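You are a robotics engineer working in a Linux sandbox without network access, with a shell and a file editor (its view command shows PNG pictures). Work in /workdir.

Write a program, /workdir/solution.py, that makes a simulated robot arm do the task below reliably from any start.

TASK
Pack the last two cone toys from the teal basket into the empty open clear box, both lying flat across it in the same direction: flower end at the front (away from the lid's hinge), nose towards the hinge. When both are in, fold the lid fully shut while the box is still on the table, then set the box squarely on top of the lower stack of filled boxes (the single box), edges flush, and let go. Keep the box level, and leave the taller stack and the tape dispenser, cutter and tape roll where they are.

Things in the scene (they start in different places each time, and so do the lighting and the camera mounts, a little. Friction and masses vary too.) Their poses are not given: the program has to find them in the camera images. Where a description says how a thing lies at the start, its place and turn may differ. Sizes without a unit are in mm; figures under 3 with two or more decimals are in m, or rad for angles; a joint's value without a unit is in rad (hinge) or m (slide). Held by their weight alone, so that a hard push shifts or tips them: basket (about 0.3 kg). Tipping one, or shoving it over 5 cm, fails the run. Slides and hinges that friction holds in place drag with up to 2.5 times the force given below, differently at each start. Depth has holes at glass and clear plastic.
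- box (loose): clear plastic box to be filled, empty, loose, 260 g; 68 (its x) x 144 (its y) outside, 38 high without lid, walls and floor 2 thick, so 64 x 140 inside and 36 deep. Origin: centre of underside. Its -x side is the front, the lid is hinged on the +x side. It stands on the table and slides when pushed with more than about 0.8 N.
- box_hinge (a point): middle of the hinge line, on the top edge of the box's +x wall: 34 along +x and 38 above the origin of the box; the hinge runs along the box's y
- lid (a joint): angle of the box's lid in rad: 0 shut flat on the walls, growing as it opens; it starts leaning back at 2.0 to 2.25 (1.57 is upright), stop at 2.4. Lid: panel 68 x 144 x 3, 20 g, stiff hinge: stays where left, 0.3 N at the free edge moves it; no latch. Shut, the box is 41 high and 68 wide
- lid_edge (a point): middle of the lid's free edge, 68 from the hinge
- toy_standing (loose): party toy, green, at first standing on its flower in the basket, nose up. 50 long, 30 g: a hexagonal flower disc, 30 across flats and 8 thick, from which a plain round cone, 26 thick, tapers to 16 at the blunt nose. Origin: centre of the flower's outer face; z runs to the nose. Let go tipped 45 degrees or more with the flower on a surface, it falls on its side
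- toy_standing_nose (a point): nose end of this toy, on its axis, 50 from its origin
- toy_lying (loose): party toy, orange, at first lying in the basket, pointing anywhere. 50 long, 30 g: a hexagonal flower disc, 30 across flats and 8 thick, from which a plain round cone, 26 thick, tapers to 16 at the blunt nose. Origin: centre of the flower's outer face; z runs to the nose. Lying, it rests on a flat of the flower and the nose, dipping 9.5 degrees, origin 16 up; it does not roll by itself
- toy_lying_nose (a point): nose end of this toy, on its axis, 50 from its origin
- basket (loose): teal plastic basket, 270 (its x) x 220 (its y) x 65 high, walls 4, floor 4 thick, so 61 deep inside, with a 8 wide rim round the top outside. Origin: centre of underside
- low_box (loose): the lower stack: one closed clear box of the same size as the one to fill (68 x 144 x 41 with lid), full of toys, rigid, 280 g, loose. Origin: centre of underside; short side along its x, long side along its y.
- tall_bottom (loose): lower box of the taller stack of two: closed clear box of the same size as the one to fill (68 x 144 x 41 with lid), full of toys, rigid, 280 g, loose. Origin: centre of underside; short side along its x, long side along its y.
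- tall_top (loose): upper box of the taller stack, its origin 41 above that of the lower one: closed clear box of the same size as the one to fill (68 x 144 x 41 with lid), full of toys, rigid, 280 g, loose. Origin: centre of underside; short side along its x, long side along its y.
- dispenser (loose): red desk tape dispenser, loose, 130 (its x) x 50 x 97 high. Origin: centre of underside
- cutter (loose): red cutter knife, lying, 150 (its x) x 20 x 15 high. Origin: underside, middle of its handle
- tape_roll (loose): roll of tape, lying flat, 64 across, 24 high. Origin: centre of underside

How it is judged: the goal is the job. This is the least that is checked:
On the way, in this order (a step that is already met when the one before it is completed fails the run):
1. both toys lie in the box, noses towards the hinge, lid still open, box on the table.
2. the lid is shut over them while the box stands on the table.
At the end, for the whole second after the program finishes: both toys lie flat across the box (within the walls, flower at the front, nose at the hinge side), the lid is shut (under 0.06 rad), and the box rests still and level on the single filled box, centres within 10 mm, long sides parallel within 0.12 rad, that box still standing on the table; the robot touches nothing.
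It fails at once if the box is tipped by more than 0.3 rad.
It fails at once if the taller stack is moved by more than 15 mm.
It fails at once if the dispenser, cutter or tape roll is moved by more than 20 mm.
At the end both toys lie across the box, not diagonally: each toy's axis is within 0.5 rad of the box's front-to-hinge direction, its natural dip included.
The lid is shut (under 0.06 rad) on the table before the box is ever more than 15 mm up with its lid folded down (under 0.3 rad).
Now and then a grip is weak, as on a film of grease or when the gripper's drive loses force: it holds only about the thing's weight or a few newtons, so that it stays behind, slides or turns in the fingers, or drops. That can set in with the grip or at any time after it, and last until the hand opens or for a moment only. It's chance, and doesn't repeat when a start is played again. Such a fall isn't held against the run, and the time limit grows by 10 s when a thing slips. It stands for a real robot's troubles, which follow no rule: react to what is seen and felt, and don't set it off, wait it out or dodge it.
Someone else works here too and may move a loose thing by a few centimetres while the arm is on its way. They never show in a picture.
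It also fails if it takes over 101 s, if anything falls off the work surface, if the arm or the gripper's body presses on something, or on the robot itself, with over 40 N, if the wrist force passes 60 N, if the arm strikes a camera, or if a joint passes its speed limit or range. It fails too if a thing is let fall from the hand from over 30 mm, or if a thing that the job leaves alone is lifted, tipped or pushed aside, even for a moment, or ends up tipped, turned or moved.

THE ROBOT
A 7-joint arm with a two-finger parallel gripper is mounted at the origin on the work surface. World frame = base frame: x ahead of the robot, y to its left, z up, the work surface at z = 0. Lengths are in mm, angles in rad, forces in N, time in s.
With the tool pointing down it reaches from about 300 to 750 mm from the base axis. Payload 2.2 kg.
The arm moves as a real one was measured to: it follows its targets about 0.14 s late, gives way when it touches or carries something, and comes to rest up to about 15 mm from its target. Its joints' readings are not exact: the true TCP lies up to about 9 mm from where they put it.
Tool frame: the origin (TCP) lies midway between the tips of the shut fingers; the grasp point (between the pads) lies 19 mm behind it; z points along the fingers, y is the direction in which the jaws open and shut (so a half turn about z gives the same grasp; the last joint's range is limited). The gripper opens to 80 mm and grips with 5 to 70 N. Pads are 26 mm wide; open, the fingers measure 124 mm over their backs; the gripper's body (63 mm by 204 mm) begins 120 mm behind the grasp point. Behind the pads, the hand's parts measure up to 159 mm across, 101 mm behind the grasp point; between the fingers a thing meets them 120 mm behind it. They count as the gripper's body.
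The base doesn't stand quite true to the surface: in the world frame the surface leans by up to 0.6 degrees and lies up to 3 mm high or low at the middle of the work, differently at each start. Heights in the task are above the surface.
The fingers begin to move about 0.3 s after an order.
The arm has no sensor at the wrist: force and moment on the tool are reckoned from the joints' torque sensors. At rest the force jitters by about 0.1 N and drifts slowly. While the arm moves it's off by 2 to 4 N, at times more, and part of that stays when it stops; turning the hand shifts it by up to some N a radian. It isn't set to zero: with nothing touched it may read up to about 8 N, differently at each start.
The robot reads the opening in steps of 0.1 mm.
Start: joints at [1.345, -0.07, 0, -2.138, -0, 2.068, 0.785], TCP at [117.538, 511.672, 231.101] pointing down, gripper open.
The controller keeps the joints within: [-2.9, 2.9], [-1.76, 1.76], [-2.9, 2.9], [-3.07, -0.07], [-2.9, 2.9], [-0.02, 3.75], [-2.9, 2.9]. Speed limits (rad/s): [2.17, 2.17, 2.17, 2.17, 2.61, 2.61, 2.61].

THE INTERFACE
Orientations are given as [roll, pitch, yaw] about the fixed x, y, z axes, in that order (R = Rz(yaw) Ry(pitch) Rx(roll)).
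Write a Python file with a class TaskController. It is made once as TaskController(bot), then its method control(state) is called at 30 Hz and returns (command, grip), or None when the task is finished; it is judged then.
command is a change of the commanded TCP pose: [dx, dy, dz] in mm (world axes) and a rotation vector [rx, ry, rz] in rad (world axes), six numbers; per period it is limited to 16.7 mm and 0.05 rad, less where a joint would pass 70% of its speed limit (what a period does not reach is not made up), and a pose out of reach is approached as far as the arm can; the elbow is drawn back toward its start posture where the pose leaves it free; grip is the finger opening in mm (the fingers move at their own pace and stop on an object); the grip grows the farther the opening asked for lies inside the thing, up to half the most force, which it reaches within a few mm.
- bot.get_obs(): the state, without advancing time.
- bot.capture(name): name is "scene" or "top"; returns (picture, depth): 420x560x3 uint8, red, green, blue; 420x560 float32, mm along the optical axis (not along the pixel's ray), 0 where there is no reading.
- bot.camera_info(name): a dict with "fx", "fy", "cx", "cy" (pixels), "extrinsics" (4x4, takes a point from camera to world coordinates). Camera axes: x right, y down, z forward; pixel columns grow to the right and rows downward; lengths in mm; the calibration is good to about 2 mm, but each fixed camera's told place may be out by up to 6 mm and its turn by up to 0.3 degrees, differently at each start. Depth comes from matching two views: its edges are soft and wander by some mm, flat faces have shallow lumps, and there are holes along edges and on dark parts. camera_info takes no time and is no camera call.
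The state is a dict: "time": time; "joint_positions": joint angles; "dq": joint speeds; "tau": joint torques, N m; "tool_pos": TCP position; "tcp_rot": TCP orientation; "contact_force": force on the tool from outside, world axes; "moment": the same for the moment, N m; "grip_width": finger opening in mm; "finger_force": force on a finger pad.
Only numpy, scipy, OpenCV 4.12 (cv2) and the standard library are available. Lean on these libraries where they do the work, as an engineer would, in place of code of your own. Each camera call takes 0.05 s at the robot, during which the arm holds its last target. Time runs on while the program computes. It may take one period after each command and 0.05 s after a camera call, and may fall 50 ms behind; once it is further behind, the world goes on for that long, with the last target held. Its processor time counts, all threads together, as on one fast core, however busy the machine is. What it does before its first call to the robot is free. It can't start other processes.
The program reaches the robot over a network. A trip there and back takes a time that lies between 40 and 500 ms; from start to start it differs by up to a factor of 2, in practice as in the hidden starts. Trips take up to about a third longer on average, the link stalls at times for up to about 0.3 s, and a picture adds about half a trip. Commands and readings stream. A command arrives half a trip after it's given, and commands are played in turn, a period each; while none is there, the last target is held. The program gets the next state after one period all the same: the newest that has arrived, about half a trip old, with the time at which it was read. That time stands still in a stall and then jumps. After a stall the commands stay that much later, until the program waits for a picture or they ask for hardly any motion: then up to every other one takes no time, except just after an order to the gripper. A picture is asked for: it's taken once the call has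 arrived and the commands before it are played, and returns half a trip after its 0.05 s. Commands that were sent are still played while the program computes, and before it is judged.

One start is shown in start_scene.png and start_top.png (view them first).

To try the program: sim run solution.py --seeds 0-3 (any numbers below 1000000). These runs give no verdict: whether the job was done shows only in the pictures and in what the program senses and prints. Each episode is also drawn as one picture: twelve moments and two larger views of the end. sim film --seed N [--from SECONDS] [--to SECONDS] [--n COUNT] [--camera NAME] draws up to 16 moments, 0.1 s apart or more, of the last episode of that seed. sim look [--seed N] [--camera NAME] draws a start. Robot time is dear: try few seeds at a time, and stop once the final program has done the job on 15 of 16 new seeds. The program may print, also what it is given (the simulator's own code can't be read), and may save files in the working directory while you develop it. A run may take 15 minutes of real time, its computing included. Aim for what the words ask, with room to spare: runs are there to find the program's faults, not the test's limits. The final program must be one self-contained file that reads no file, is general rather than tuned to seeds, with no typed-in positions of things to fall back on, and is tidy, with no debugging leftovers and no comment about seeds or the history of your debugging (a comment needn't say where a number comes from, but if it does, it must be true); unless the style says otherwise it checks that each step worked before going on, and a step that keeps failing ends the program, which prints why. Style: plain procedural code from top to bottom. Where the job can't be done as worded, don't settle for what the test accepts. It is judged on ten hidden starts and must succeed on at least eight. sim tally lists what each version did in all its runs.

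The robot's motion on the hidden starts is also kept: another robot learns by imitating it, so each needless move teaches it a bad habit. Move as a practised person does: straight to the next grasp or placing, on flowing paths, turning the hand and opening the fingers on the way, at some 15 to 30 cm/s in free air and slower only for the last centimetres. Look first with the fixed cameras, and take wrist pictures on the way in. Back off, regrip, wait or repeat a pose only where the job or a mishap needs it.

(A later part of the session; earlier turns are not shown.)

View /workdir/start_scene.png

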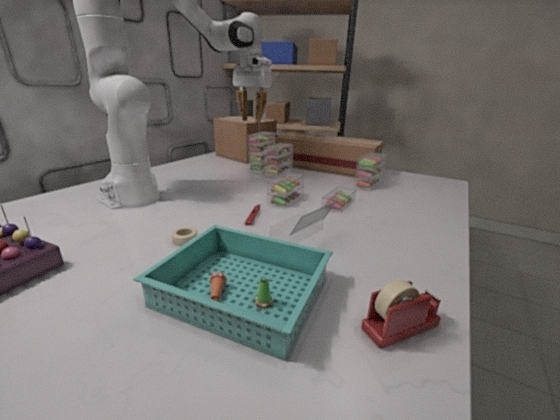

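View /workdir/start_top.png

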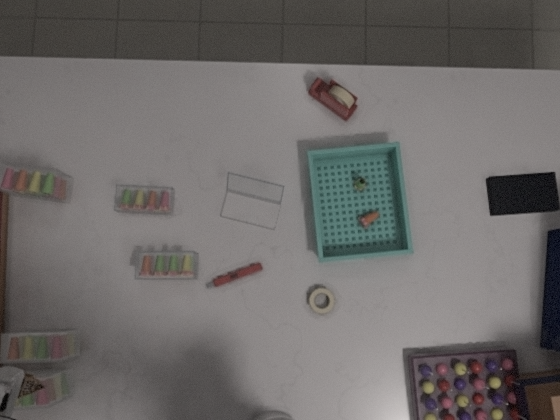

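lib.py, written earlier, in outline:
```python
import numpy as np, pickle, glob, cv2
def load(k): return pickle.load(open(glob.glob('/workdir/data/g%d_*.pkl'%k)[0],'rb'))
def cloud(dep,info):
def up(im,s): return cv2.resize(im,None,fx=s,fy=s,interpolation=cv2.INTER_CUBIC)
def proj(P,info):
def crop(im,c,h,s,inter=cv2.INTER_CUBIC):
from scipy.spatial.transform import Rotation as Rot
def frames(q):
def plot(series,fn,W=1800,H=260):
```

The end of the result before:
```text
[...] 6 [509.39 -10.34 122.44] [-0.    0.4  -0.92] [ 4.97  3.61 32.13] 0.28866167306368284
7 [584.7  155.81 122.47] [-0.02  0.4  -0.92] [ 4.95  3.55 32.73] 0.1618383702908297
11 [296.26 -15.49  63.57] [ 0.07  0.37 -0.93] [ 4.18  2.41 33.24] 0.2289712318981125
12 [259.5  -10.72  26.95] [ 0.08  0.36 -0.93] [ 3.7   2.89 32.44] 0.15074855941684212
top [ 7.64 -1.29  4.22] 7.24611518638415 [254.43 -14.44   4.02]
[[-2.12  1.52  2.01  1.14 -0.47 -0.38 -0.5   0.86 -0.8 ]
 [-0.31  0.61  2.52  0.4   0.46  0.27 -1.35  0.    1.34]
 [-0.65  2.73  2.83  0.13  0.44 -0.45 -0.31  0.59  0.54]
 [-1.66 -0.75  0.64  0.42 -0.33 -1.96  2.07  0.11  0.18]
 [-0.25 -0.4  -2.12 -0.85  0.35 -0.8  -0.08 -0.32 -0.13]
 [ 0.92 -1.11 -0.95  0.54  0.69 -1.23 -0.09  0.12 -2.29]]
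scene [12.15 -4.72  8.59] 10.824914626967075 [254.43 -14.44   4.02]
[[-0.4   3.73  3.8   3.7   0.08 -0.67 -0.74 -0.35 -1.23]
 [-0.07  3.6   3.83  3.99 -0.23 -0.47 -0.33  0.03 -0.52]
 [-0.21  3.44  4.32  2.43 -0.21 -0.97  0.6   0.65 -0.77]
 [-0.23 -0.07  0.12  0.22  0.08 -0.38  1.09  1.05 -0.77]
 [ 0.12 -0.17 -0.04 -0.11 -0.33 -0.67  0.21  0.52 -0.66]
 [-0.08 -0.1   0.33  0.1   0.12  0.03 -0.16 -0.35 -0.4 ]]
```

```bash
cd /workdir; cat > solution.py <<'E'
"""Pack two cone toys into the clear box, shut its lid and stack it on the single filled box.

Everything is located by fitting the outline of a simple solid to the pictures: clear boxes to
the holes they leave in the depth, toys to their colour.  Poses are kept in the table frame (the
top camera's frame, levelled so that the surface is z = 0).  The arm's error in that frame is
estimated at every look from the dark cap on its wrist and from its fingers.

A hand pose is [x, y, z, yaw, tilt]: with positive tilt the fingers point along the yaw direction.
A box pose is [x, y, yaw, lid angle]; a toy pose is [x, y, yaw] of its middle.  Units: mm, rad, N, s.
"""
from types import SimpleNamespace

import cv2
import numpy as np
from scipy.ndimage import convolve1d
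from scipy.optimize import least_squares
from scipy.spatial.transform import Rotation

cv2.setNumThreads(1)

# The arm and its hand
RATE = 30
LINKS = [(0, 333, 0), (0, 0, -1), (0, 316, 1), (82.5, 0, 1), (-82.5, 384, -1), (0, 0, 1), (88, 0, 1)]
TOOL_LENGTH, TOOL_TWIST = 312.3, -0.785
JOINT_MIN = np.array([-2.9, -1.76, -2.9, -3.07, -2.9, -0.02, -2.9])
JOINT_MAX = np.array([2.9, 1.76, 2.9, -0.07, 2.9, 3.75, 2.9])
JOINT_SPEED = 0.5 * np.array([2.17, 2.17, 2.17, 2.17, 2.61, 2.61, 2.61])
ELBOW_PULL = 0.022 * np.array([0, 1, 1, 1, 1, 1, 0])          # per period
PAD_HALF = 12.5
FINGER_PROFILE = [(0, 0.4), (30, 16.4), (60, 28.5), (90, 37.5), (130, 39.5)]   # behind the tip, thickness
CAP_BEHIND, CAP_RADIUS = 384, 33.7
FAST, MEDIUM, SLOW, TURN_RATE = 280, 140, 55, 1.2

# The things
BOX_X, BOX_Y, WALL_TOP, BOX_TOP, LID_WIDTH = 34, 72, 38, 41, 68
BASKET_TOP = 65
TOY_DIP = 0.166
TOY_MIDDLE = 24                                               # from a lying toy's origin

# The plan
TRAVEL_Z, HOVER_Z = 122, 78
SLOT_Y = 28
TOY_OPENING, RELEASE_OPENING = 46, 39
PICK_TILT, PLACE_TILT = 1.0, -0.40
STANDING_GRIP_Z, TIP_OVERLAP = 33, 17
TRIES = 4


class Failure(Exception):
    """A step cannot be done."""


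def note(rig, text):
    print(f"{rig.state['time']:5.1f} s  {text}")


# ---------------------------------------------------------------- geometry

def wrap(angle, period=2 * np.pi):
    return (angle + period / 2) % period - period / 2


def turn_z(angle):
    c, s = np.cos(angle), np.sin(angle)
    return np.array([[c, -s, 0], [s, c, 0], [0, 0, 1]])


def turn_y(angle):
    c, s = np.cos(angle), np.sin(angle)
    return np.array([[c, 0, s], [0, 1, 0], [-s, 0, c]])


def hand_axes(pose):
    return turn_z(pose[3]) @ turn_y(-pose[4]) * [1, -1, -1]


def rotation_between(start, end):
    return cv2.Rodrigues(end @ start.T)[0].ravel()


def placed(pose, points):
    """Points of a thing's own frame, in the table frame."""
    return np.asarray(points, float) @ turn_z(pose[2]).T + [pose[0], pose[1], 0]


def local(pose, xy):
    """A place on the table, in a thing's own frame."""
    return (np.asarray(xy)[:2] - pose[:2]) @ turn_z(pose[2])[:2, :2]


def cuboid(xs, ys, zs):
    return np.array([(x, y, z) for x in xs for y in ys for z in zs], float)


def circle(radius, z, count=12):
    a = np.arange(count) * 2 * np.pi / count
    return np.c_[radius * np.cos(a), radius * np.sin(a), np.full(count, z)]


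BOX_BODY = cuboid((-BOX_X, BOX_X), (-BOX_Y, BOX_Y), (0, WALL_TOP))
BOX_LID = cuboid((-LID_WIDTH, 0), (-BOX_Y, BOX_Y), (0, 3))
TOY_FLOWER = np.r_[circle(16, 0), circle(16, 8)]
TOY_CONE = np.r_[circle(13, 8), circle(8, 50)]


# A solid is a list of convex pieces, each given by its corner points.

def box_solid(pose, z=0.0):
    lid = BOX_LID @ turn_y(pose[3]).T + [BOX_X, 0, WALL_TOP]
    return [placed(pose, piece + [0, 0, z]) for piece in (BOX_BODY, lid)]


def stack_solid(pose, height):
    return [placed(pose, BOX_BODY * [1, 1, height / WALL_TOP])]


def toy_solid(pose, standing, floor):
    if standing:
        return [piece + [pose[0], pose[1], floor] for piece in (TOY_FLOWER, TOY_CONE)]
    lay = turn_y(np.pi / 2 + TOY_DIP)
    return [placed(pose, piece @ lay.T + [-TOY_MIDDLE, 0, floor + 16]) for piece in (TOY_FLOWER, TOY_CONE)]


def finger_solid(tcp, axes, opening):
    finger = np.vstack([cuboid((-PAD_HALF, PAD_HALF), (0.8, thickness), (-behind,))
                        for behind, thickness in FINGER_PROFILE]) + [0, opening / 2, 0]
    return [finger * [1, side, 1] @ axes.T + tcp for side in (-1, 1)]


# ---------------------------------------------------------------- the arm's kinematics and its error

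def kinematics(q):
    """TCP position, tool axes, and the origin and direction of each joint."""
    frame, frames = np.eye(4), []
    for (a, d, twist), angle in zip(LINKS, q):
        c, s, flat = np.cos(angle), np.sin(angle), 1 - abs(twist)
        frame = frame @ np.array([[c, -s, 0, a], [s * flat, c * flat, -twist, -twist * d],
                                  [s * twist, c * twist, flat, flat * d], [0, 0, 0, 1]])
        frames.append(frame)
    frames = np.array(frames)
    tcp = frame[:3, 3] + TOOL_LENGTH * frame[:3, 2]
    return tcp, frame[:3, :3] @ turn_z(TOOL_TWIST), frames[:, :3, 3], frames[:, :3, 2]


def joint_path(rig, q, poses, periods):
    """The joint angles the controller will choose along closely spaced poses."""
    path = []
    for pose in poses:
        tcp, axes, origins, directions = kinematics(q)
        jacobian = np.vstack([np.cross(directions, tcp - origins).T / 500, directions.T])
        inverse = jacobian.T @ np.linalg.inv(jacobian @ jacobian.T + 1e-4 * np.eye(6))
        pull = ELBOW_PULL * periods * (rig.home - q)
        step = np.r_[(pose[:3] - tcp) / 500, rotation_between(axes, hand_axes(pose))]
        q = q + pull + inverse @ (step - jacobian @ pull)
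        path.append(q)
    return np.array(path)


def error_rows(q, point):
    """How a point of the hand moves with the arm's errors: base shift, base turn, joint offsets."""
    _, _, origins, directions = kinematics(q)
    return np.hstack([np.eye(3), np.cross(np.eye(3), point - [550, 0, 0]).T,
                      np.cross(directions, point - origins).T])


def arm_error(rig, point):
    return error_rows(rig.state["joint_positions"], point) @ rig.error


def true_tcp(rig):
    return rig.state["tool_pos"] + arm_error(rig, rig.state["tool_pos"])


def update_error(rig, q, point, directions, offset, sigma):
    """Kalman update: along these directions a point of the hand lies this far from its reading."""
    rows = directions @ error_rows(q, point)
    surprise = directions @ offset - rows @ rig.error
    weight = np.linalg.inv(rows @ rig.covariance @ rows.T + sigma ** 2 * np.eye(len(rows)))
    if surprise @ weight @ surprise < 20:
        gain = rig.covariance @ rows.T @ weight
        rig.error = rig.error + gain @ surprise
        rig.covariance = rig.covariance - gain @ rows @ rig.covariance


# ---------------------------------------------------------------- pictures

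def project(camera, points):
    p = (points - camera.place) @ camera.axes
    return (p[..., :2] / p[..., 2:] * camera.focal + camera.centre).astype(np.float32)


def backproject(camera, pixels, z):
    rays = np.c_[(np.reshape(pixels, (-1, 2)) - camera.centre) / camera.focal, np.ones(np.size(pixels) // 2)]
    rays = rays @ camera.axes.T
    return camera.place + rays * (z - camera.place[2]) / rays[:, 2:]


def sight_axes(camera, point):
    """Two directions across the line of sight to a point, and the one along it."""
    along = (point - camera.place) / np.linalg.norm(point - camera.place)
    across = np.cross(camera.axes[:, 1], along)
    across /= np.linalg.norm(across)
    return np.array([across, np.cross(along, across), along])


def level_camera(info, picture, depth):
    """A camera in the table frame, found by fitting a plane to the bare surface it sees."""
    rows, columns = np.indices(depth.shape)
    rays = np.dstack([(columns - info["cx"]) / info["fx"], (rows - info["cy"]) / info["fy"], np.ones(depth.shape)])
    axes, place = info["extrinsics"][:3, :3], info["extrinsics"][:3, 3]
    points = (rays[::3, ::3] * depth[::3, ::3, None]) @ axes.T + place
    colour = cv2.blur(picture, (5, 5))[::3, ::3].astype(float)
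    bare = ((abs(points[..., 2]) < 22) & (np.hypot(points[..., 0] - 500, points[..., 1]) < 500)
            & (colour[..., 0] > 0.9 * colour[..., 1]))
    middle = np.array([550.0, 0, 0])
    points = points[bare] - middle
    terms, near = np.c_[points[:, :2], np.ones(len(points))], slice(None)
    for limit in (8, 4, 3, 3):
        plane = np.linalg.lstsq(terms[near], points[near, 2], rcond=None)[0]
        near = abs(terms @ plane - points[:, 2]) < limit
    lean = np.array([-plane[1], plane[0], 0])
    fix = Rotation.from_rotvec(lean).as_matrix()
    axes, place = fix @ axes, fix @ (place - middle - [0, 0, plane[2]]) + middle
    return SimpleNamespace(axes=axes, place=place, lean=lean, ray_z=(rays @ axes[2]).astype(np.float32),
                           focal=np.array([info["fx"], info["fy"]]), centre=np.array([info["cx"], info["cy"]]))


def make_view(camera, picture, depth, state):
    """A picture with its heights, its holes and its colours, the surface counting as white."""
    height = np.where(depth > 0, camera.ray_z * depth + np.float32(camera.place[2]), 0)
    smooth = cv2.GaussianBlur(picture.astype(np.float32), (5, 5), 0.6)
    surface = (depth[::6, ::6] > 0) & (abs(height[::6, ::6]) < 2)
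    white = np.median(smooth[::6, ::6][surface], axis=0)
    red, green, blue = (channel / level for channel, level in zip(cv2.split(smooth), white))
    total = red + green + blue
    return SimpleNamespace(camera=camera, state=state, depth=depth, height=height, light=total / 3, warm=red - blue,
                           red=(red - green) / (total + 0.15), yellow=(green - blue) / (total + 0.15),
                           holes=cv2.medianBlur((depth == 0).astype(np.uint8), 3))


def grown(mask, pixels):
    return cv2.dilate(mask.astype(np.uint8), np.ones((2 * pixels + 1,) * 2, np.uint8)) > 0


def silhouette(view, solid):
    mask = np.zeros(view.depth.shape, np.uint8)
    for piece in solid:
        corners = cv2.convexHull((project(view.camera, piece) * 16).astype(np.int32))
        cv2.fillConvexPoly(mask, corners, 1, shift=4)
    return mask > 0


def depth_of(view, point):
    return (point - view.camera.place) @ view.camera.axes[:, 2]


def blobs(mask, least, most=np.inf):
    """The pixels (column, row) of each connected patch of a fitting size."""
    _, labels, stats, _ = cv2.connectedComponentsWithStats(mask.astype(np.uint8))
    return [np.argwhere(labels[y:y + h, x:x + w] == i)[:, ::-1] + [x, y]
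            for i, (x, y, w, h, area) in enumerate(stats) if i and least <= area <= most]


# ---------------------------------------------------------------- fitting outlines

def evidence(view, cover, where, soft):
    """Pixels to compare with a solid: how much of each is covered, on an edge `soft` pixels wide."""
    return view.camera, np.argwhere(where)[:, ::-1].astype(np.float32), cover[where].astype(np.float32), soft


def mismatch(solid, evidences):
    parts = []
    for camera, pixels, cover, soft in evidences:
        outside = np.full(len(pixels), np.inf, np.float32)
        for piece in solid:
            hull = cv2.convexHull(project(camera, piece))[:, 0]
            normals = (np.concatenate([hull[1:], hull[:1]]) - hull)[:, ::-1] * np.float32([1, -1])
            normals /= np.hypot(*normals.T)[:, None]
            outside = np.minimum(outside, (normals @ pixels.T - (normals * hull).sum(1)[:, None]).max(0))
        parts.append(np.clip(0.5 - outside / soft, 0, 1) - cover)
    return np.concatenate(parts)


def cost_of(solid, evidences):
    return float(np.sum(mismatch(solid, evidences) ** 2))


def fit(solid_of, start, scale, evidences, hold=0.05):
    """The parameters whose solid best explains the evidence, and the cost left.

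    `scale` is a change of each parameter worth about 1 mm.  What the pictures leave open
    stays at its start, held by a spring that gives way beyond a few mm.
    """
    def residuals(x):
        return np.r_[mismatch(solid_of(start + x * scale), evidences), hold * x / np.sqrt(1 + (x / 5) ** 2)]

    def jacobian(x):
        return np.array([residuals(x + step) - residuals(x - step) for step in 0.5 * np.eye(len(x))]).T

    start, scale = np.asarray(start, float), np.asarray(scale, float)
    result = least_squares(residuals, np.zeros(len(start)), jacobian, x_scale=4.0, ftol=3e-3, max_nfev=12)
    return start + result.x * scale, 2 * result.cost


def edge_band(view, solid, reach):
    inside = silhouette(view, solid)
    return grown(inside, reach) & grown(~inside, reach)


# ---------------------------------------------------------------- seeing the boxes

def hole_evidence(views, solid, others, reach):
    """The depth holes round a clear solid's outline, leaving out what hides it or lies behind it."""
    evidences = []
    for view in views:
        farthest = depth_of(view, np.vstack(solid)).max()
        hidden = grown((view.height > 12) & (view.depth < farthest + 30), 4) | grown(silhouette(view, others), 2)
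        evidences.append(evidence(view, view.holes, edge_band(view, solid, reach) & ~hidden, 1.5))
    return evidences


def track_clear(views, solid_of, pose, scale, others):
    """Refit a clear box near its last pose, searching farther if it has been moved."""
    for attempt in range(3):
        evidences = hole_evidence(views, solid_of(pose), others, 4)
        found, cost = fit(solid_of, pose, scale, evidences, hold=0.5)
        count = sum(len(e[1]) for e in evidences)
        if cost < 0.035 * count and np.all(abs(found - pose) < 6 * np.array(scale)):
            return found, True
        pose = found
        if attempt == 0:
            wide = [(camera, pixels[::7], cover[::7], 6.0)
                    for camera, pixels, cover, _ in hole_evidence(views, solid_of(pose), others, 24)]
            shifts = [np.r_[x, y, np.zeros(len(pose) - 2)] for x in range(-45, 46, 15) for y in range(-45, 46, 15)]
            pose = pose + min(shifts, key=lambda shift: cost_of(solid_of(pose + shift), wide))
            pose = fit(solid_of, pose, scale, wide)[0]
    return pose, False


def rectangle_pose(camera, pixels, z):
    """Centre and direction of the short side of the rectangle round some pixels."""
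    corners = cv2.boxPoints(cv2.minAreaRect(backproject(camera, pixels, z)[:, :2].astype(np.float32)))
    short = min(corners[1] - corners[0], corners[2] - corners[1], key=np.linalg.norm)
    return np.r_[corners.mean(0), wrap(np.arctan2(short[1], short[0]), np.pi)]


def stack_solids(stacks):
    return [piece for stack in stacks for piece in stack_solid(stack, stack[3])]


def find_stacks(top):
    """Every stack of filled boxes as [x, y, yaw, height], and whether all of it is in the picture."""
    filling = (np.maximum(top.red, top.yellow) > 0.03) & (top.light > 0.4) & ~grown(top.holes == 0, 1)
    filling = cv2.morphologyEx(filling.astype(np.uint8), cv2.MORPH_CLOSE, np.ones((5, 5), np.uint8))
    stacks, whole = [], []
    for pixels in blobs(filling, 300):
        whole.append(pixels.min() > 6 and np.all(pixels.max(0) < np.array(top.depth.shape[::-1]) - 7))
        stacks.append(np.r_[rectangle_pose(top.camera, pixels, 45), 60 if whole[-1] else 4 * BOX_TOP])
    for i in np.flatnonzero(whole):
        for reach in (6, 3):
            others = stack_solids(stacks[:i] + stacks[i + 1:])
            evidences = hole_evidence([top], stack_solids([stacks[i]]), others, reach)
            stacks[i] = fit(lambda p: stack_solid(p, p[3]), stacks[i], [1, 1, 0.015, 4], evidences)[0]
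    return stacks, whole


def find_open_box(top, scene, stacks):
    others = stack_solids(stacks)
    clear = (top.holes > 0) & (top.light > 0.45) & ~grown(silhouette(top, others), 2)
    clear = cv2.morphologyEx(clear.astype(np.uint8), cv2.MORPH_OPEN, np.ones((9, 9), np.uint8))
    fits = []
    for pixels in blobs(clear, 1500, 4500):
        middle = rectangle_pose(top.camera, pixels, 50)
        for yaw in (middle[2], middle[2] + np.pi):
            pose = np.r_[placed([*middle[:2], yaw], [-18, 0, 0])[:2], yaw, 2.1]
            pose = fit(box_solid, pose, [1, 1, 0.015, 0.015], hole_evidence([top], box_solid(pose), others, 5))[0]
            evidences = hole_evidence([top, scene], box_solid(pose), others, 5)
            fits.append((np.mean(mismatch(box_solid(pose), evidences) ** 2), pose))
    if not fits:
        raise Failure("the open box is not to be seen")
    return min(fits, key=lambda f: f[0])[1]


def look_at_box(rig, views):
    rig.box, seen = track_clear(views, box_solid, rig.box, [1, 1, 0.015, 0.015],
                                stack_solids(rig.stacks + [rig.low]))
    return seen


def look_at_low_box(rig, views, box):
    pose, seen = track_clear(views, lambda p: stack_solid(p, BOX_TOP), rig.low[:3], [1, 1, 0.015],
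                             stack_solids(rig.stacks) + box)
    if seen:
        rig.low = np.r_[pose, BOX_TOP]
    return seen


# ---------------------------------------------------------------- seeing the toys

def seen_fingers(rig, view):
    tcp, axes, _, _ = kinematics(view.state["joint_positions"])
    return finger_solid(tcp + arm_error(rig, tcp), axes, view.state["grip_width"])


def not_toys(rig, view):
    """Where the picture shows other coloured things: filled boxes, fingers and whatever is high up."""
    return grown(silhouette(view, stack_solids(rig.stacks + [rig.low]) + seen_fingers(rig, view))
                 | (view.height > 60), 2)


def toy_evidence(rig, views, toy, xy):
    """How far each pixel near a place differs from its surroundings towards a toy's colours."""
    evidences, middle = [], np.r_[xy[:2], 22]
    for view in views:
        window = silhouette(view, [middle + np.r_[circle(40, -22), circle(36, 32)]])
        hidden = grown((view.depth > 0) & (view.depth < depth_of(view, middle) - 45), 1) | not_toys(rig, view)
        for other in rig.toys:
            if other is not toy and other.pose is not None:
                hidden |= grown(silhouette(view, toy_solid(other.pose, other.standing, other.floor)), 1)
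        where = window & ~hidden
        if where.sum() < 0.3 * window.sum():
            continue
        red, yellow = view.red[where], view.yellow[where]
        ground = min(np.percentile(red, 35), 0)
        colour = np.maximum((red - ground) / (0.11 - ground), (yellow - np.percentile(yellow, 35)) / 0.10)
        cover = np.zeros(where.shape, np.float32)
        cover[where] = np.clip(1.3 * colour / np.clip(np.percentile(colour, 95), 0.5, 1) - 0.15, 0, 1)
        evidences.append(evidence(view, cover, where, 3.0))
    return evidences


def spot_toy(rig, views, toy):
    """The patch of a toy's colour nearest to where it was last: its place on the table, or None."""
    for view in views:
        if toy.name == "orange":
            cone = (view.red > 0.055) & (view.yellow > 0.012) & (view.red < 6 * view.yellow)
        else:
            cone = (view.yellow > 0.05) & (view.red < -0.015) & (view.red > -1.2 * view.yellow)
        patches = blobs(cone & ~not_toys(rig, view), 18, 900)
        places = [backproject(view.camera, pixels.mean(0), 22)[0, :2] for pixels in patches]
        places = [p for p in places if np.linalg.norm(p - toy.near) < toy.within]
        if places:
            return min(places, key=lambda p: np.linalg.norm(p - toy.near))
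    return None


def floor_at(rig, xy):
    if np.all(abs(local(rig.box, xy)) < [BOX_X, BOX_Y]):
        return 2
    return 4 if cv2.pointPolygonTest(rig.basket, tuple(map(float, xy)), False) > 0 else 0


def look_at_toy(rig, views, toy):
    """Update a toy's pose from the pictures.  False if they do not show it."""
    place = spot_toy(rig, views, toy)
    evidences = [] if place is None else toy_evidence(rig, views, toy, place)
    if not evidences:
        return False
    floor = floor_at(rig, place)
    starts = [(np.r_[place - 2 * turn_z(yaw)[:2, 0], yaw], False) for yaw in np.arange(8) * np.pi / 4]
    starts.sort(key=lambda s: cost_of(toy_solid(*s, floor), evidences))
    fits = [(*fit(lambda p: toy_solid(p, standing, floor), pose, [1, 1, 0.05], evidences), standing)
            for pose, standing in starts[:3] + [(np.r_[place, 0], True)]]
    pose, cost, standing = min(fits, key=lambda f: f[1])
    if toy.pose is not None and np.linalg.norm(toy.pose[:2] - pose[:2]) < 15:
        kept, kept_cost = fit(lambda p: toy_solid(p, toy.standing, floor), toy.pose, [1, 1, 0.05], evidences, hold=0.7)
        if kept_cost < 1.25 * cost + 2:
            pose, standing = kept, toy.standing
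    toy.pose, toy.standing, toy.floor, toy.near, toy.within = pose, standing, floor, pose[:2], 80
    return True


def is_packed(rig, toy):
    if toy.pose is None or toy.standing:
        return False
    x, y = local(rig.box, toy.pose)
    return abs(x) < 11 and abs(y) < BOX_Y - 10 and abs(wrap(toy.pose[2] - rig.box[2])) < 0.38


# ---------------------------------------------------------------- seeing the hand

def look_at_cap(rig, top):
    """Correct the arm's error with the dark round cap that sits on the wrist's axis."""
    q = top.state["joint_positions"]
    tcp, axes, _, _ = kinematics(q)
    centre = tcp - CAP_BEHIND * axes[:, 2]
    sight = sight_axes(top.camera, centre)
    if sight[2] @ axes[:, 2] < 0.75:
        return
    rim = circle(CAP_RADIUS, 0, 24) @ axes.T + centre
    offset = arm_error(rig, centre)
    for reach in (7, 3):
        band = edge_band(top, [rim + offset], reach)
        if band.sum() < 200 * reach:
            return
        dark, bright = np.percentile(top.light[band], [15, 70])
        cover = np.clip(2 * (0.6 * dark + 0.4 * bright - top.light) / (bright - dark) + 0.5, 0, 1)
        shift, cost = fit(lambda s: [rim + offset + s @ sight[:2]], [0, 0], [1, 1], [evidence(top, cover, band, 2.0)])
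        offset = offset + shift @ sight[:2]
    if cost < 0.12 * band.sum():
        update_error(rig, q, centre, sight[:2], offset, 0.8)


def look_at_fingers(rig, scene, held):
    """Correct the arm's error with the fingers' outline against the first picture of the scene."""
    q = scene.state["joint_positions"]
    tcp, axes, _, _ = kinematics(q)
    fingers = finger_solid(tcp, axes, scene.state["grip_width"])
    sight, offset, empty = sight_axes(scene.camera, tcp), arm_error(rig, tcp), rig.empty_scene
    core = ~grown(~silhouette(scene, [piece + offset for piece in fingers]), 2) & (scene.warm > 0.03)
    if core.sum() < 60:
        return
    light, warm = np.median(scene.light[core]) - empty.light, np.median(scene.warm[core]) - empty.warm
    contrast = 0.09 * light ** 2 + warm ** 2
    cover = (0.09 * light * (scene.light - empty.light) + warm * (scene.warm - empty.warm)) / (contrast + 1e-6)
    cover = np.clip(1.5 * cover - 0.25, 0, 1)
    lower_part = silhouette(scene, [cuboid((-30, 30), (-90, 90), (-70, 20)) @ axes.T + tcp + offset])
    body = silhouette(scene, [cuboid((-36, 36), (-104, 104), (-200, -125)) @ axes.T + tcp + offset])
    usable = lower_part & ~body & (contrast > 0.01) & (empty.warm < 0.05) & ~grown(silhouette(scene, held), 3)
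    for reach in (6, 3):
        band = edge_band(scene, [piece + offset for piece in fingers], reach) & usable
        if band.sum() < 70 * reach:
            return
        shift, cost = fit(lambda s: [piece + offset + s @ sight[:2] for piece in fingers], [0, 0], [1, 1],
                          [evidence(scene, cover, band, 2.5)], hold=0.3)
        offset = offset + shift @ sight[:2]
    if cost < 0.08 * band.sum():
        update_error(rig, q, tcp - 25 * axes[:, 2], sight[:2], offset, 1.2)


def take_pictures(rig):
    return [(*rig.bot.capture(name), rig.bot.get_obs()) for name in ("top", "scene")]


def look(rig, held=()):
    """Take both pictures with the arm at rest and correct the arm's error from them."""
    yield from dwell(rig, 0.15)
    views = [make_view(camera, *shot) for camera, shot in zip(rig.cameras, take_pictures(rig))]
    rig.state = views[1].state
    rig.sent = [rig.sent[-1]] * len(rig.sent)
    rig.covariance[:3, :3] += 0.6 ** 2 * np.eye(3)
    look_at_cap(rig, views[0])
    look_at_fingers(rig, views[1], held)
    return views


# ---------------------------------------------------------------- the first look

def basket_rim(top):
    teal = (top.red < -0.06) & (top.yellow < 0.05)
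    return backproject(top.camera, np.argwhere(teal & (top.height > 30) & (top.height < 80))[::3, ::-1], BASKET_TOP)


def align_scene_camera(rig, scene):
    """Shift and turn the scene camera on the table until it agrees with the top camera."""
    camera = scene.camera
    boxes = box_solid(rig.box) + stack_solids([s for s in rig.stacks + [rig.low] if s[3] < 2.5 * BOX_TOP])
    toys = [piece for toy in rig.toys for piece in toy_solid(toy.pose, toy.standing, toy.floor)]
    background = stack_solids([s for s in rig.stacks if s[3] >= 2.5 * BOX_TOP])
    pivot = np.r_[rig.box[:2], 0]
    for reach in (6, 3):
        evidences = hole_evidence([scene], boxes, background, reach)
        for toy in rig.toys:
            evidences += toy_evidence(rig, [scene], toy, toy.pose)
        shift = fit(lambda p: [placed(p, piece - pivot) + pivot for piece in boxes + toys],
                    [0, 0, 0], [1, 1, 0.003], evidences, hold=0.3)[0]
        back = turn_z(-shift[2])
        camera.axes = back @ camera.axes
        camera.place = back @ (camera.place - pivot - [shift[0], shift[1], 0]) + pivot


def survey(rig):
    """Find the surface and everything on it while the arm is still out of the way."""
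    shots = take_pictures(rig)
    trip = (shots[1][2]["time"] - shots[0][2]["time"] - 0.05) / 1.5
    rig.sent *= int(np.clip(round(trip * RATE + 5.5), 7, 20))
    rig.cameras = [level_camera(rig.bot.camera_info(name), *shot[:2]) for name, shot in zip(("top", "scene"), shots)]
    top, scene = (make_view(camera, *shot) for camera, shot in zip(rig.cameras, shots))
    rig.empty_scene = scene
    rig.error[3:6] = top.camera.lean

    stacks, whole = find_stacks(top)
    if not any(whole):
        raise Failure("no filled box is to be seen")
    rig.box = find_open_box(top, scene, stacks)
    rig.low = stacks.pop(int(np.argmin([s[3] if w else np.inf for s, w in zip(stacks, whole)])))
    if rig.low[3] > 1.5 * BOX_TOP:
        raise Failure("no single filled box is to be seen")
    for stack in stacks + [rig.low]:
        stack[3] = BOX_TOP * max(1, round(stack[3] / BOX_TOP))
    rig.stacks = stacks
    look_at_low_box(rig, [top], box_solid(rig.box))

    rig.rim = basket_rim(top)
    if len(rig.rim) < 100:
        raise Failure("the basket is not to be seen")
    rig.basket = cv2.convexHull(rig.rim[:, :2].astype(np.float32))
    raised = np.argwhere((top.height > 70) & (top.height < 200))[::5]
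    rig.clutter = backproject(top.camera, raised[:, ::-1], top.height[tuple(raised.T)][:, None])
    rig.toys = [SimpleNamespace(name=name, pose=None, near=rig.rim[:, :2].mean(0), within=170)
                for name in ("orange", "green")]
    for toy in rig.toys:
        if not look_at_toy(rig, [top], toy):
            raise Failure(f"the {toy.name} toy is not to be seen in the basket")
    align_scene_camera(rig, scene)


# ---------------------------------------------------------------- moving

def step(rig, pose, correct=1.0):
    """One period towards a pose of the readings' frame, making up for how far the arm lags behind.

    The lag is the gap between what was commanded a delay ago and where the arm is now.  Along
    a fast path it mostly reflects the uncertain delay, so there it is taken up slowly.
    """
    state = rig.state
    if state["time"] > rig.last_time:
        rig.last_time = state["time"]
        (old_place, old_axes), (next_place, next_axes) = rig.sent[:2]
        axes = Rotation.from_euler("xyz", state["tcp_rot"]).as_matrix()
        gap = np.r_[old_place - state["tool_pos"], rotation_between(axes, old_axes)] - rig.lag
        pace = np.r_[next_place - old_place, rotation_between(old_axes, next_axes)]
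        for part, slow in ((slice(0, 3), 3.0), (slice(3, 6), 0.008)):
            gap[part] -= pace[part] * (pace[part] @ gap[part]) / (pace[part] @ pace[part] + slow ** 2)
        limit = np.repeat([22, 0.05], 3)
        rig.lag = np.clip(rig.lag + 0.22 * correct * np.clip(gap, -limit / 3, limit / 3), -limit, limit)
    place, axes = pose[:3] + rig.lag[:3], cv2.Rodrigues(rig.lag[3:])[0] @ hand_axes(pose)
    last_place, last_axes = rig.sent[-1]
    rig.sent = rig.sent[1:] + [(place, axes)]
    rig.pose = pose
    yield np.r_[place - last_place, rotation_between(last_axes, axes)]


def dwell(rig, seconds, correct=1.0):
    for _ in range(round(seconds * RATE)):
        yield from step(rig, rig.pose, correct)


def spaced(corners):
    """Poses at most 20 mm and 0.1 rad apart along straight legs, and the leg each ends on."""
    poses, legs = [corners[0]], []
    for leg, (start, end) in enumerate(zip(corners, corners[1:])):
        count = 1 + int(max(np.linalg.norm((end - start)[:3]) / 20, np.linalg.norm((end - start)[3:]) / 0.1))
        poses += list(np.linspace(start, end, count + 1)[1:])
        legs += [leg] * count
    return np.array(poses), np.array(legs)


def move(rig, *legs, until=None):
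    """Flow through (pose, speed) legs of the table frame.  True if `until` ended the move early."""
    corners = [rig.pose] + [np.r_[pose[:3] - arm_error(rig, np.array(pose[:3])), pose[3:]] for pose, _ in legs]
    poses, leg = spaced(corners)
    q = rig.state["joint_positions"]
    joints = joint_path(rig, q, poses, 2)
    change = np.diff(poses, axis=0)
    spans = np.max([np.linalg.norm(change[:, :3], axis=1) / np.array([speed for _, speed in legs])[leg],
                    np.linalg.norm(change[:, 3:], axis=1) / TURN_RATE,
                    (abs(np.diff(joints, axis=0)) / JOINT_SPEED).max(1)], axis=0)
    times = np.r_[0, np.cumsum(spans + 1e-6)]
    ticks = np.arange(-5, times[-1] * RATE + 7) / RATE
    path = np.array([np.interp(ticks, times, column) for column in poses.T]).T
    window = np.hanning(15)
    for pose in convolve1d(path, window / window.sum(), axis=0, mode="nearest"):
        if until and until():
            return True
        yield from step(rig, pose)
    return False


def here(rig, z=None):
    """The pose the hand has been sent to, in the table frame, or the one above it at height z."""
    pose = rig.pose + np.r_[arm_error(rig, rig.pose[:3]), 0, 0]
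    return pose if z is None else at_height(pose, z)


def at_height(pose, z):
    return np.r_[pose[:2], z, pose[3:]]


def travel(rig, goal, opening=None, until=None):
    """Up, across above everything, and down to a pose; the fingers are set once they are clear."""
    start = here(rig)
    top = max(TRAVEL_Z, goal[2] + 20)
    rise, descent = at_height(start, max(top - 15, start[2])), at_height(goal, top - 10)
    middle = at_height((rise + descent) / 2, max(top + 8, (rise[2] + descent[2]) / 2))
    middle[:2] *= max(1, 380 / np.linalg.norm(middle[:2]))

    def watch():
        if opening is not None and rig.pose[2] > HOVER_Z:
            rig.grip = opening
        return until is not None and until()

    return (yield from move(rig, (rise, 200), (middle, FAST), (descent, FAST), (goal, MEDIUM), until=watch))


def touch_test(rig, newtons):
    """A test that is true once the hand is pushed up by this much more than it was just before."""
    history = []

    def touched():
        history.append(rig.state["contact_force"][2])
        return len(history) > 12 and np.mean(history[-3:]) - np.median(history[6:-3]) > newtons

    return touched


def lower(rig, goal, newtons=6):
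    """Straight down to a pose, slower for the last part.  True if something was met on the way."""
    start = here(rig)
    lined_up = at_height(goal, max(goal[2], start[2] - 10))
    near = at_height(goal, min(goal[2] + 22, lined_up[2]))
    met = yield from move(rig, (lined_up, 80), (near, 100), (goal, SLOW), until=touch_test(rig, newtons))
    if met:
        rig.pose = at_height(rig.pose, max(rig.pose[2], rig.state["tool_pos"][2] - 1))
    return met


def set_fingers(rig, opening):
    """Order an opening and wait until the fingers have moved and stopped.  Gives their width."""
    rig.grip, widths = opening, [rig.state["grip_width"]]
    for _ in range(2 * RATE):
        gripping = abs(widths[-1] - widths[0]) > 1
        yield from step(rig, rig.pose, 0.0 if gripping or opening > widths[0] else 1.0)
        if rig.state["time"] > rig.last_time:
            widths.append(rig.state["grip_width"])
        if len(widths) > 4 and gripping and np.ptp(widths[-3:]) < 0.4:
            break
    return widths[-1]


def nearest_yaw(rig, yaw, then=None):
    """Of a yaw and its half turns, the one that needs least turning and suits the last joint."""
    options = yaw + np.pi * np.arange(-3, 4)
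    options = options[(options > -1.9) & (options < 2.9)]
    return min(options, key=lambda y: abs(y - rig.pose[3]) + (0 if then is None else abs(then(y) - y)))


def clear_view(rig):
    """Take the arm aside, so that the top camera sees the basket and the boxes, and look."""
    yield from travel(rig, np.r_[300, rig.box[1] - 120, 150, rig.pose[3], 0])
    return (yield from look(rig))


# ---------------------------------------------------------------- packing the toys

def obstacles(rig):
    """Points on the basket's rim, the box's walls and lid, the stacks and the other tall things."""
    along = np.linspace(-BOX_Y, BOX_Y, 11)
    edge_x, edge_z = BOX_X - LID_WIDTH * np.cos(rig.box[3]), WALL_TOP + LID_WIDTH * np.sin(rig.box[3])
    box = np.r_[cuboid((-BOX_X, BOX_X), along, (WALL_TOP,)), cuboid((edge_x,), along, (edge_z,)),
                cuboid((-17, 0, 17), (-BOX_Y, BOX_Y), (WALL_TOP,))]
    stacks = [placed(s, cuboid((-BOX_X, 0, BOX_X), along, (s[3],))) for s in rig.stacks + [rig.low]]
    return np.vstack([rig.rim, rig.clutter, placed(rig.box, box)] + stacks)


def clearance(pose, points):
    """Least distance from the fingers, the gripper's body and the wrist to some points."""
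    x, y, z = ((points - pose[:3]) @ hand_axes(pose)).T
    x, y, behind = abs(x), abs(y), -z
    finger_y = TOY_OPENING / 2 + np.interp(behind, *zip(*FINGER_PROFILE))
    parts = [(x - 13, y - finger_y, abs(behind - 70) - 70), (x - 32, y - 102, abs(behind - 185) - 46),
             (np.hypot(x, y) - 65, abs(behind - 310) - 80)]
    return min(np.max(part, axis=0).min() for part in parts)


def standing_grasp(toy, yaw):
    pose = np.r_[toy.pose[:2], toy.floor + STANDING_GRIP_Z, yaw, PICK_TILT]
    pose[:3] += TIP_OVERLAP * hand_axes(pose)[:, 2]
    return pose


def choose_side(rig, toy):
    """The yaw from which to take a standing toy: room for the tilted hand, little joint motion."""
    points = obstacles(rig)
    points = points[np.linalg.norm(points[:, :2] - toy.pose[:2], axis=1) < 420]
    costs = {}
    for yaw in rig.box[2] + np.arange(-1.8, 1.81, 0.3):
        grasp = standing_grasp(toy, yaw)
        poses = np.linspace(rig.pose, grasp, 14)
        joints = joint_path(rig, rig.state["joint_positions"], np.vstack([poses, grasp]), 5)
        margin = np.minimum(joints - JOINT_MIN, JOINT_MAX - joints).min()
        miss = np.linalg.norm(kinematics(joints[-1])[0] - grasp[:3])
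        travel_time = (abs(np.diff(joints, axis=0)) / JOINT_SPEED).max(1).sum()
        costs[yaw] = (travel_time + 0.5 * max(0, 8 - clearance(grasp, points)) + 20 * max(0, 0.25 - margin)
                      + 0.2 * miss)
    return min(costs, key=costs.get)


def plan_grasp(rig, toy, yaw=None):
    """The hand's pose on a toy and its yaw and tilt in the box, keeping near a yaw already taken."""
    if toy.standing:
        return standing_grasp(toy, choose_side(rig, toy) if yaw is None else yaw), 0.0, PLACE_TILT

    def half_turn(hand_yaw):
        return 0.0 if np.cos(hand_yaw - toy.pose[2]) > 0 else np.pi

    yaw = nearest_yaw(rig, toy.pose[2], lambda y: rig.box[2] + 1.5 * half_turn(y))
    return np.r_[placed(toy.pose, [2, 0, toy.floor + 4.5]), yaw, 0], half_turn(yaw), 0.0


def lose_toy(rig, toy):
    toy.pose, toy.near, toy.within = None, true_tcp(rig)[:2], 400


def pick_toy(rig, toy):
    """Take a toy.  Gives how it is held, or None if it is not in the fingers."""
    grasp, _, _ = plan_grasp(rig, toy)
    was_standing = toy.standing
    yield from travel(rig, at_height(grasp, HOVER_Z), TOY_OPENING)
    views = yield from look(rig)
    if not look_at_toy(rig, views, toy) or toy.standing != was_standing:
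        note(rig, f"the {toy.name} toy is not as it was")
        lose_toy(rig, toy)
        return None
    for other in rig.toys:
        if other is not toy and is_packed(rig, other):
            look_at_box(rig, views)
            look_at_toy(rig, views, other)
    planned = grasp
    grasp, half_turn, tilt = plan_grasp(rig, toy, planned[3])
    if np.linalg.norm(grasp[:2] - planned[:2]) > 15 or abs(grasp[3] - planned[3]) > 0.3:
        yield from move(rig, (at_height(grasp, HOVER_Z - 8), MEDIUM))
    yield from lower(rig, grasp)
    width = yield from set_fingers(rig, 5)
    note(rig, f"{toy.name} toy gripped, width {width:.1f}")
    if not 15 < width < 37:
        yield from set_fingers(rig, TOY_OPENING)
        lose_toy(rig, toy)
        return None
    axes, tcp = hand_axes(grasp), true_tcp(rig)
    solid = [(piece - tcp) @ axes for piece in toy_solid(toy.pose, toy.standing, toy.floor)]
    return SimpleNamespace(solid=solid, width=width, half_turn=half_turn, tilt=tilt)


def slot_pose(rig, toy, hold):
    """The hand's pose that has the held toy just over the floor of its place in the box."""
    slot = -SLOT_Y
    for other in rig.toys:
        if other is not toy and other.pose is not None and other.floor == 2:
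            y = local(rig.box, other.pose)[1]
            slot = max(y + 2 * SLOT_Y, SLOT_Y) if y < 0 else min(y - 2 * SLOT_Y, -SLOT_Y)
            slot = np.clip(slot, -36, 36)
    points = np.vstack(hold.solid) @ hand_axes([0, 0, 0, hold.half_turn, hold.tilt]).T
    x = -(points[:, 0].min() + points[:, 0].max()) / 2 - (1.5 if hold.tilt else 0)
    z = max(2.5 - points[:, 2].min(), 3 + PAD_HALF * abs(np.sin(hold.tilt)))
    return np.r_[placed(rig.box, [x, slot, z]), rig.box[2] + hold.half_turn, hold.tilt], slot


def place_toy(rig, toy, hold):
    """Carry the held toy to the box and lay it down there."""
    def dropped():
        return rig.state["grip_width"] < 12

    goal, _ = slot_pose(rig, toy, hold)
    if (yield from travel(rig, at_height(goal, HOVER_Z), until=dropped)):
        note(rig, f"the {toy.name} toy slipped out")
        lose_toy(rig, toy)
        return
    tcp, axes = true_tcp(rig), hand_axes(rig.pose)
    views = yield from look(rig, [piece @ axes.T + tcp for piece in hold.solid])
    look_at_box(rig, views)
    planned = goal
    goal, slot = slot_pose(rig, toy, hold)
    if np.linalg.norm(goal[:2] - planned[:2]) > 12:
        yield from move(rig, (at_height(goal, HOVER_Z - 8), MEDIUM))
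    met = yield from lower(rig, goal, 5)
    note(rig, f"{toy.name} toy set down, width {rig.state['grip_width']:.1f}, {true_tcp(rig)[2] - goal[2]:.1f} up, met {met}")
    if dropped():
        lose_toy(rig, toy)
        return
    yield from set_fingers(rig, max(RELEASE_OPENING, hold.width + 8))
    toy.pose = np.r_[placed(rig.box, [0, slot, 0])[:2], rig.box[2]]
    toy.standing, toy.floor, toy.near = False, 2, toy.pose[:2]


def find_again(rig):
    """After a mishap: look with the arm out of the way, and find the box and both toys."""
    views = yield from clear_view(rig)
    if not look_at_box(rig, views):
        raise Failure("the box is not to be seen any more")
    rig.rim = basket_rim(views[0])
    for toy in rig.toys:
        toy.within = 400
        if not look_at_toy(rig, views, toy):
            raise Failure(f"the {toy.name} toy is not to be seen any more")


def behind_lid(rig, z):
    edge = BOX_X - LID_WIDTH * np.cos(rig.box[3])
    return np.r_[placed(rig.box, [max(edge, BOX_X) + PAD_HALF + 14, 0, z]), nearest_yaw(rig, rig.box[2]), 0]


def pack_toys(rig):
    """Put both toys in the box.  Ends behind the lid, having seen them both lie as they should."""
    for _ in range(2 * TRIES):
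        if any(toy.pose is None for toy in rig.toys):
            yield from find_again(rig)
        waiting = [toy for toy in rig.toys if not is_packed(rig, toy)]
        if waiting:
            toy = min(waiting, key=lambda t: (t.floor != 2, t.standing))
            hold = yield from pick_toy(rig, toy)
            if hold:
                yield from place_toy(rig, toy, hold)
        if all(is_packed(rig, toy) for toy in rig.toys):
            yield from travel(rig, behind_lid(rig, 108))
            views = yield from look(rig)
            look_at_box(rig, views)
            seen = [look_at_toy(rig, views, toy) for toy in rig.toys]
            if (not waiting or seen[rig.toys.index(toy)]) and all(is_packed(rig, t) for t in rig.toys):
                return
            note(rig, "the toys may not lie as they should")
            yield from find_again(rig)
    raise Failure("the toys could not be laid in the box")


# ---------------------------------------------------------------- the lid

def fold_lid(rig):
    """Sweep the lid over with the side of the fingers, then press it down."""
    yaw = nearest_yaw(rig, rig.box[2])
    legs = []
    for angle in np.linspace(rig.box[3] + 0.2, 0.12, 12):
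        outer = np.array([BOX_X + 3 * np.sin(angle), 0, WALL_TOP + 3 * np.cos(angle)])
        along = np.array([-np.cos(angle), 0, np.sin(angle)])
        if angle > np.pi / 2:
            corner = outer + LID_WIDTH * along - [0, 0, np.interp(angle, [np.pi / 2, 1.8, 2.3], [12, 9, 12])]
        else:
            corner = outer + along * np.interp(angle, [0, np.pi / 2], [48, LID_WIDTH - 12])
        legs.append((np.r_[placed(rig.box, corner + [PAD_HALF, 0, 0]), yaw, 0], 110))
    legs.append((at_height(legs[-1][0], BOX_TOP - 5), 35))
    touched = touch_test(rig, 5)
    met = yield from move(rig, *legs, until=touched)
    if not met:
        met = yield from move(rig, (here(rig), SLOW), until=touched)
    note(rig, f"lid pressed at height {true_tcp(rig)[2]:.1f}, met {met}")
    rig.pose = at_height(rig.pose, max(rig.pose[2], rig.state["tool_pos"][2]))
    rig.box[3] = 0.0


def box_grasp(rig, floor):
    low_yaw = rig.box[2] + wrap(rig.low[2] - rig.box[2], np.pi)
    yaw = nearest_yaw(rig, rig.box[2] + np.pi / 2, lambda y: y + low_yaw - rig.box[2])
    return np.r_[rig.box[:2], floor + 9, yaw, 0]


def shut_lid(rig):
    """Fold the lid shut.  Ends over the box with the hand ready to take it."""
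    for _ in range(TRIES):
        yield from fold_lid(rig)
        hover = at_height(box_grasp(rig, 0), BOX_TOP + 24)

        def open_when_clear():
            if rig.pose[2] > BOX_TOP + 12:
                rig.grip = 80

        yield from move(rig, (here(rig, BOX_TOP + 25), MEDIUM), (at_height(hover, hover[2] + 25), FAST),
                        (hover, MEDIUM), until=open_when_clear)
        views = yield from look(rig)
        seen = look_at_box(rig, views)
        note(rig, f"lid at {rig.box[3]:.3f} seen {seen}")
        if seen and rig.box[3] < 0.06:
            look_at_low_box(rig, views, box_solid(rig.box))
            return
        yield from find_again(rig)
        if rig.box[3] < 0.06:
            return
        yield from travel(rig, behind_lid(rig, 108), RELEASE_OPENING)
    raise Failure("the lid could not be shut")


# ---------------------------------------------------------------- stacking

def carrying_height(rig, start, end):
    """How high the box's underside must be to pass over the low box and any stack on the way."""
    height = BOX_TOP
    for pose in np.linspace(start, end, 15):
        swept = ((pose[0], pose[1]), (2 * BOX_Y + 30, 2 * BOX_X + 44), np.degrees(pose[3]))
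        for stack in rig.stacks:
            outline = ((stack[0], stack[1]), (2 * BOX_X, 2 * BOX_Y), np.degrees(stack[2]))
            if cv2.rotatedRectangleIntersection(swept, outline)[0] != cv2.INTERSECT_NONE:
                height = max(height, stack[3])
    return height + 26


def stack_box(rig):
    """Take the shut box by its long sides and set it on the low box."""
    def dropped():
        return rig.state["grip_width"] < 60

    floor = 0
    for _ in range(TRIES):
        grasp = box_grasp(rig, floor)
        if np.linalg.norm(here(rig)[:2] - grasp[:2]) > 10 or abs(rig.pose[3] - grasp[3]) > 0.2:
            yield from move(rig, (at_height(grasp, floor + BOX_TOP + 16), MEDIUM))
        blocked = yield from lower(rig, grasp)
        if not blocked:
            width = yield from set_fingers(rig, 50)
            note(rig, f"box gripped, width {width:.1f}")
            grip_z = true_tcp(rig)[2] - floor
            box_yaw = rig.box[2] - grasp[3]
            goal = np.r_[rig.low[:2], BOX_TOP + grip_z, grasp[3] + wrap(rig.low[2] - rig.box[2], np.pi), 0]
            z = carrying_height(rig, grasp, goal) + grip_z
            if not (yield from move(rig, (here(rig, z - 3), MEDIUM), (at_height(goal, z + 8), 200),
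                                    (at_height(goal, goal[2] + 22), 90), until=dropped)):
                tcp = true_tcp(rig)
                rig.box = np.r_[tcp[:2], rig.pose[3] + box_yaw, 0]
                views = yield from look(rig, box_solid(rig.box, tcp[2] - grip_z))
                tcp = true_tcp(rig)
                held, seen = track_clear(views, lambda p: stack_solid(p, BOX_TOP)[0][None] + [0, 0, p[3]],
                                         np.r_[tcp[:2], rig.box[2], tcp[2] - grip_z], [1, 1, 0.015, 1],
                                         stack_solids(rig.stacks + [rig.low]))
                before = rig.low.copy()
                low_seen = look_at_low_box(rig, views, box_solid(np.r_[held[:3], 0], held[3]))
                note(rig, f"held {seen} {(held - np.r_[tcp[:2], rig.box[2], tcp[2] - grip_z]).round(2)} low {low_seen} {(rig.low - before).round(2)}")
                goal[:2] = rig.low[:2]
                goal[3] = rig.pose[3] + wrap(rig.low[2] - rig.box[2], np.pi)
                met = yield from lower(rig, at_height(goal, goal[2] - 4), 3)
                note(rig, f"box set down {true_tcp(rig)[2] - goal[2]:.1f} up, met {met}")
            floor = 0 if dropped() else BOX_TOP
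            rig.box = np.r_[true_tcp(rig)[:2], rig.pose[3] + box_yaw, 0]
            yield from set_fingers(rig, 80)
        yield from move(rig, (here(rig, 2 * BOX_TOP + 35), MEDIUM))
        views = yield from look(rig)
        if floor:
            pose, seen = track_clear(views, lambda p: stack_solid(p, BOX_TOP)[0][None] + [0, 0, BOX_TOP], rig.box[:3],
                                     [1, 1, 0.015], stack_solids(rig.stacks + [rig.low]))
            rig.box = np.r_[pose, 0]
            look_at_low_box(rig, views, box_solid(rig.box, BOX_TOP))
            off, skew = local(rig.low, rig.box), wrap(rig.box[2] - rig.low[2], np.pi)
            note(rig, f"stacked {off.round(1)} mm off centre, {skew:.3f} rad askew {seen}")
            if np.linalg.norm(off) < 6 and abs(skew) < 0.07:
                return
        else:
            look_at_box(rig, views)
    raise Failure("the box could not be set on the stack")


# ---------------------------------------------------------------- the job

def run(rig):
    state = rig.state
    rig.home = state["joint_positions"].copy()
    rig.pose = np.r_[state["tool_pos"], state["tcp_rot"][2], 0]
    rig.sent = [(state["tool_pos"].copy(), Rotation.from_euler("xyz", state["tcp_rot"]).as_matrix())]
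    rig.lag, rig.last_time = np.zeros(6), state["time"]
    rig.error = np.zeros(13)
    rig.covariance = np.diag(np.r_[5, 5, 3, [0.003] * 3, [0.003] * 7] ** 2)
    try:
        survey(rig)
        yield from pack_toys(rig)
        yield from shut_lid(rig)
        yield from stack_box(rig)
        note(rig, "done")
    except Failure as reason:
        note(rig, f"giving up: {reason}")


class TaskController:
    def __init__(self, bot):
        self.rig = SimpleNamespace(bot=bot, grip=80.0)
        self.job = run(self.rig)

    def control(self, state):
        self.rig.state = state
        command = next(self.job, None)
        return None if command is None else (command, self.rig.grip)
E
cat > t_survey.py <<'E'
from lib import *
import solution as S, time, sys
np.set_printoptions(precision=2,suppress=True,linewidth=170)
class Bot:
    def __init__(s,d,i=0): s.d=d;s.i=i;s.t=0
    def capture(s,n): s.t+=.2;return s.d[n][s.i]
    def get_obs(s): return dict(s.d['st'],time=s.t)
    def camera_info(s,n): return s.d[n+'_info']
def overlay(im,cam,solids,c,h,s):
    o=crop(im[...,::-1],c,h,s)
    for p in solids: cv2.polylines(o,[((cv2.convexHull(S.project(cam,p))[:,0]-c+h)*s).round().astype('i4')],True,(0,255,0),1)
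    return o
ims=[]
for k in range(12):
  d=load(k)
  for i in (0,1):
    c=S.TaskController(Bot(d,i));t=time.time()
    try: c.control(d['st'])
    except Exception as e: print(k,'EXC',repr(e));raise
    t=time.time()-t;r=c.rig
    if not hasattr(r,'toys') or any(x.pose is None for x in r.toys): continue
    print(k,'%.2f'%t,r.box,r.low,[s[3] for s in r.stacks],[(x.pose,x.standing,x.floor) for x in r.toys],r.cameras[1].place-d['scene_info']['extrinsics'][:3,3])
  sol=S.box_solid(r.box)+S.stack_solids(r.stacks+[r.low])+[p for x in r.toys for p in S.toy_solid(x.pose,x.standing,x.floor)]
  ims.append(np.hstack([overlay(d['top'][0][0],r.cameras[0],sol,np.array([280,220]),170,2)[140:-140],overlay(d['scene'][0][0],r.cameras[1],sol,np.array([230,255]),170,2)[140:-140]]))
cv2.imwrite('v.png',np.vstack([np.hstack(ims[i:i+2]) for i in range(0,12,2)]))
E
OMP_NUM_THREADS=1 python3 t_survey.py
```

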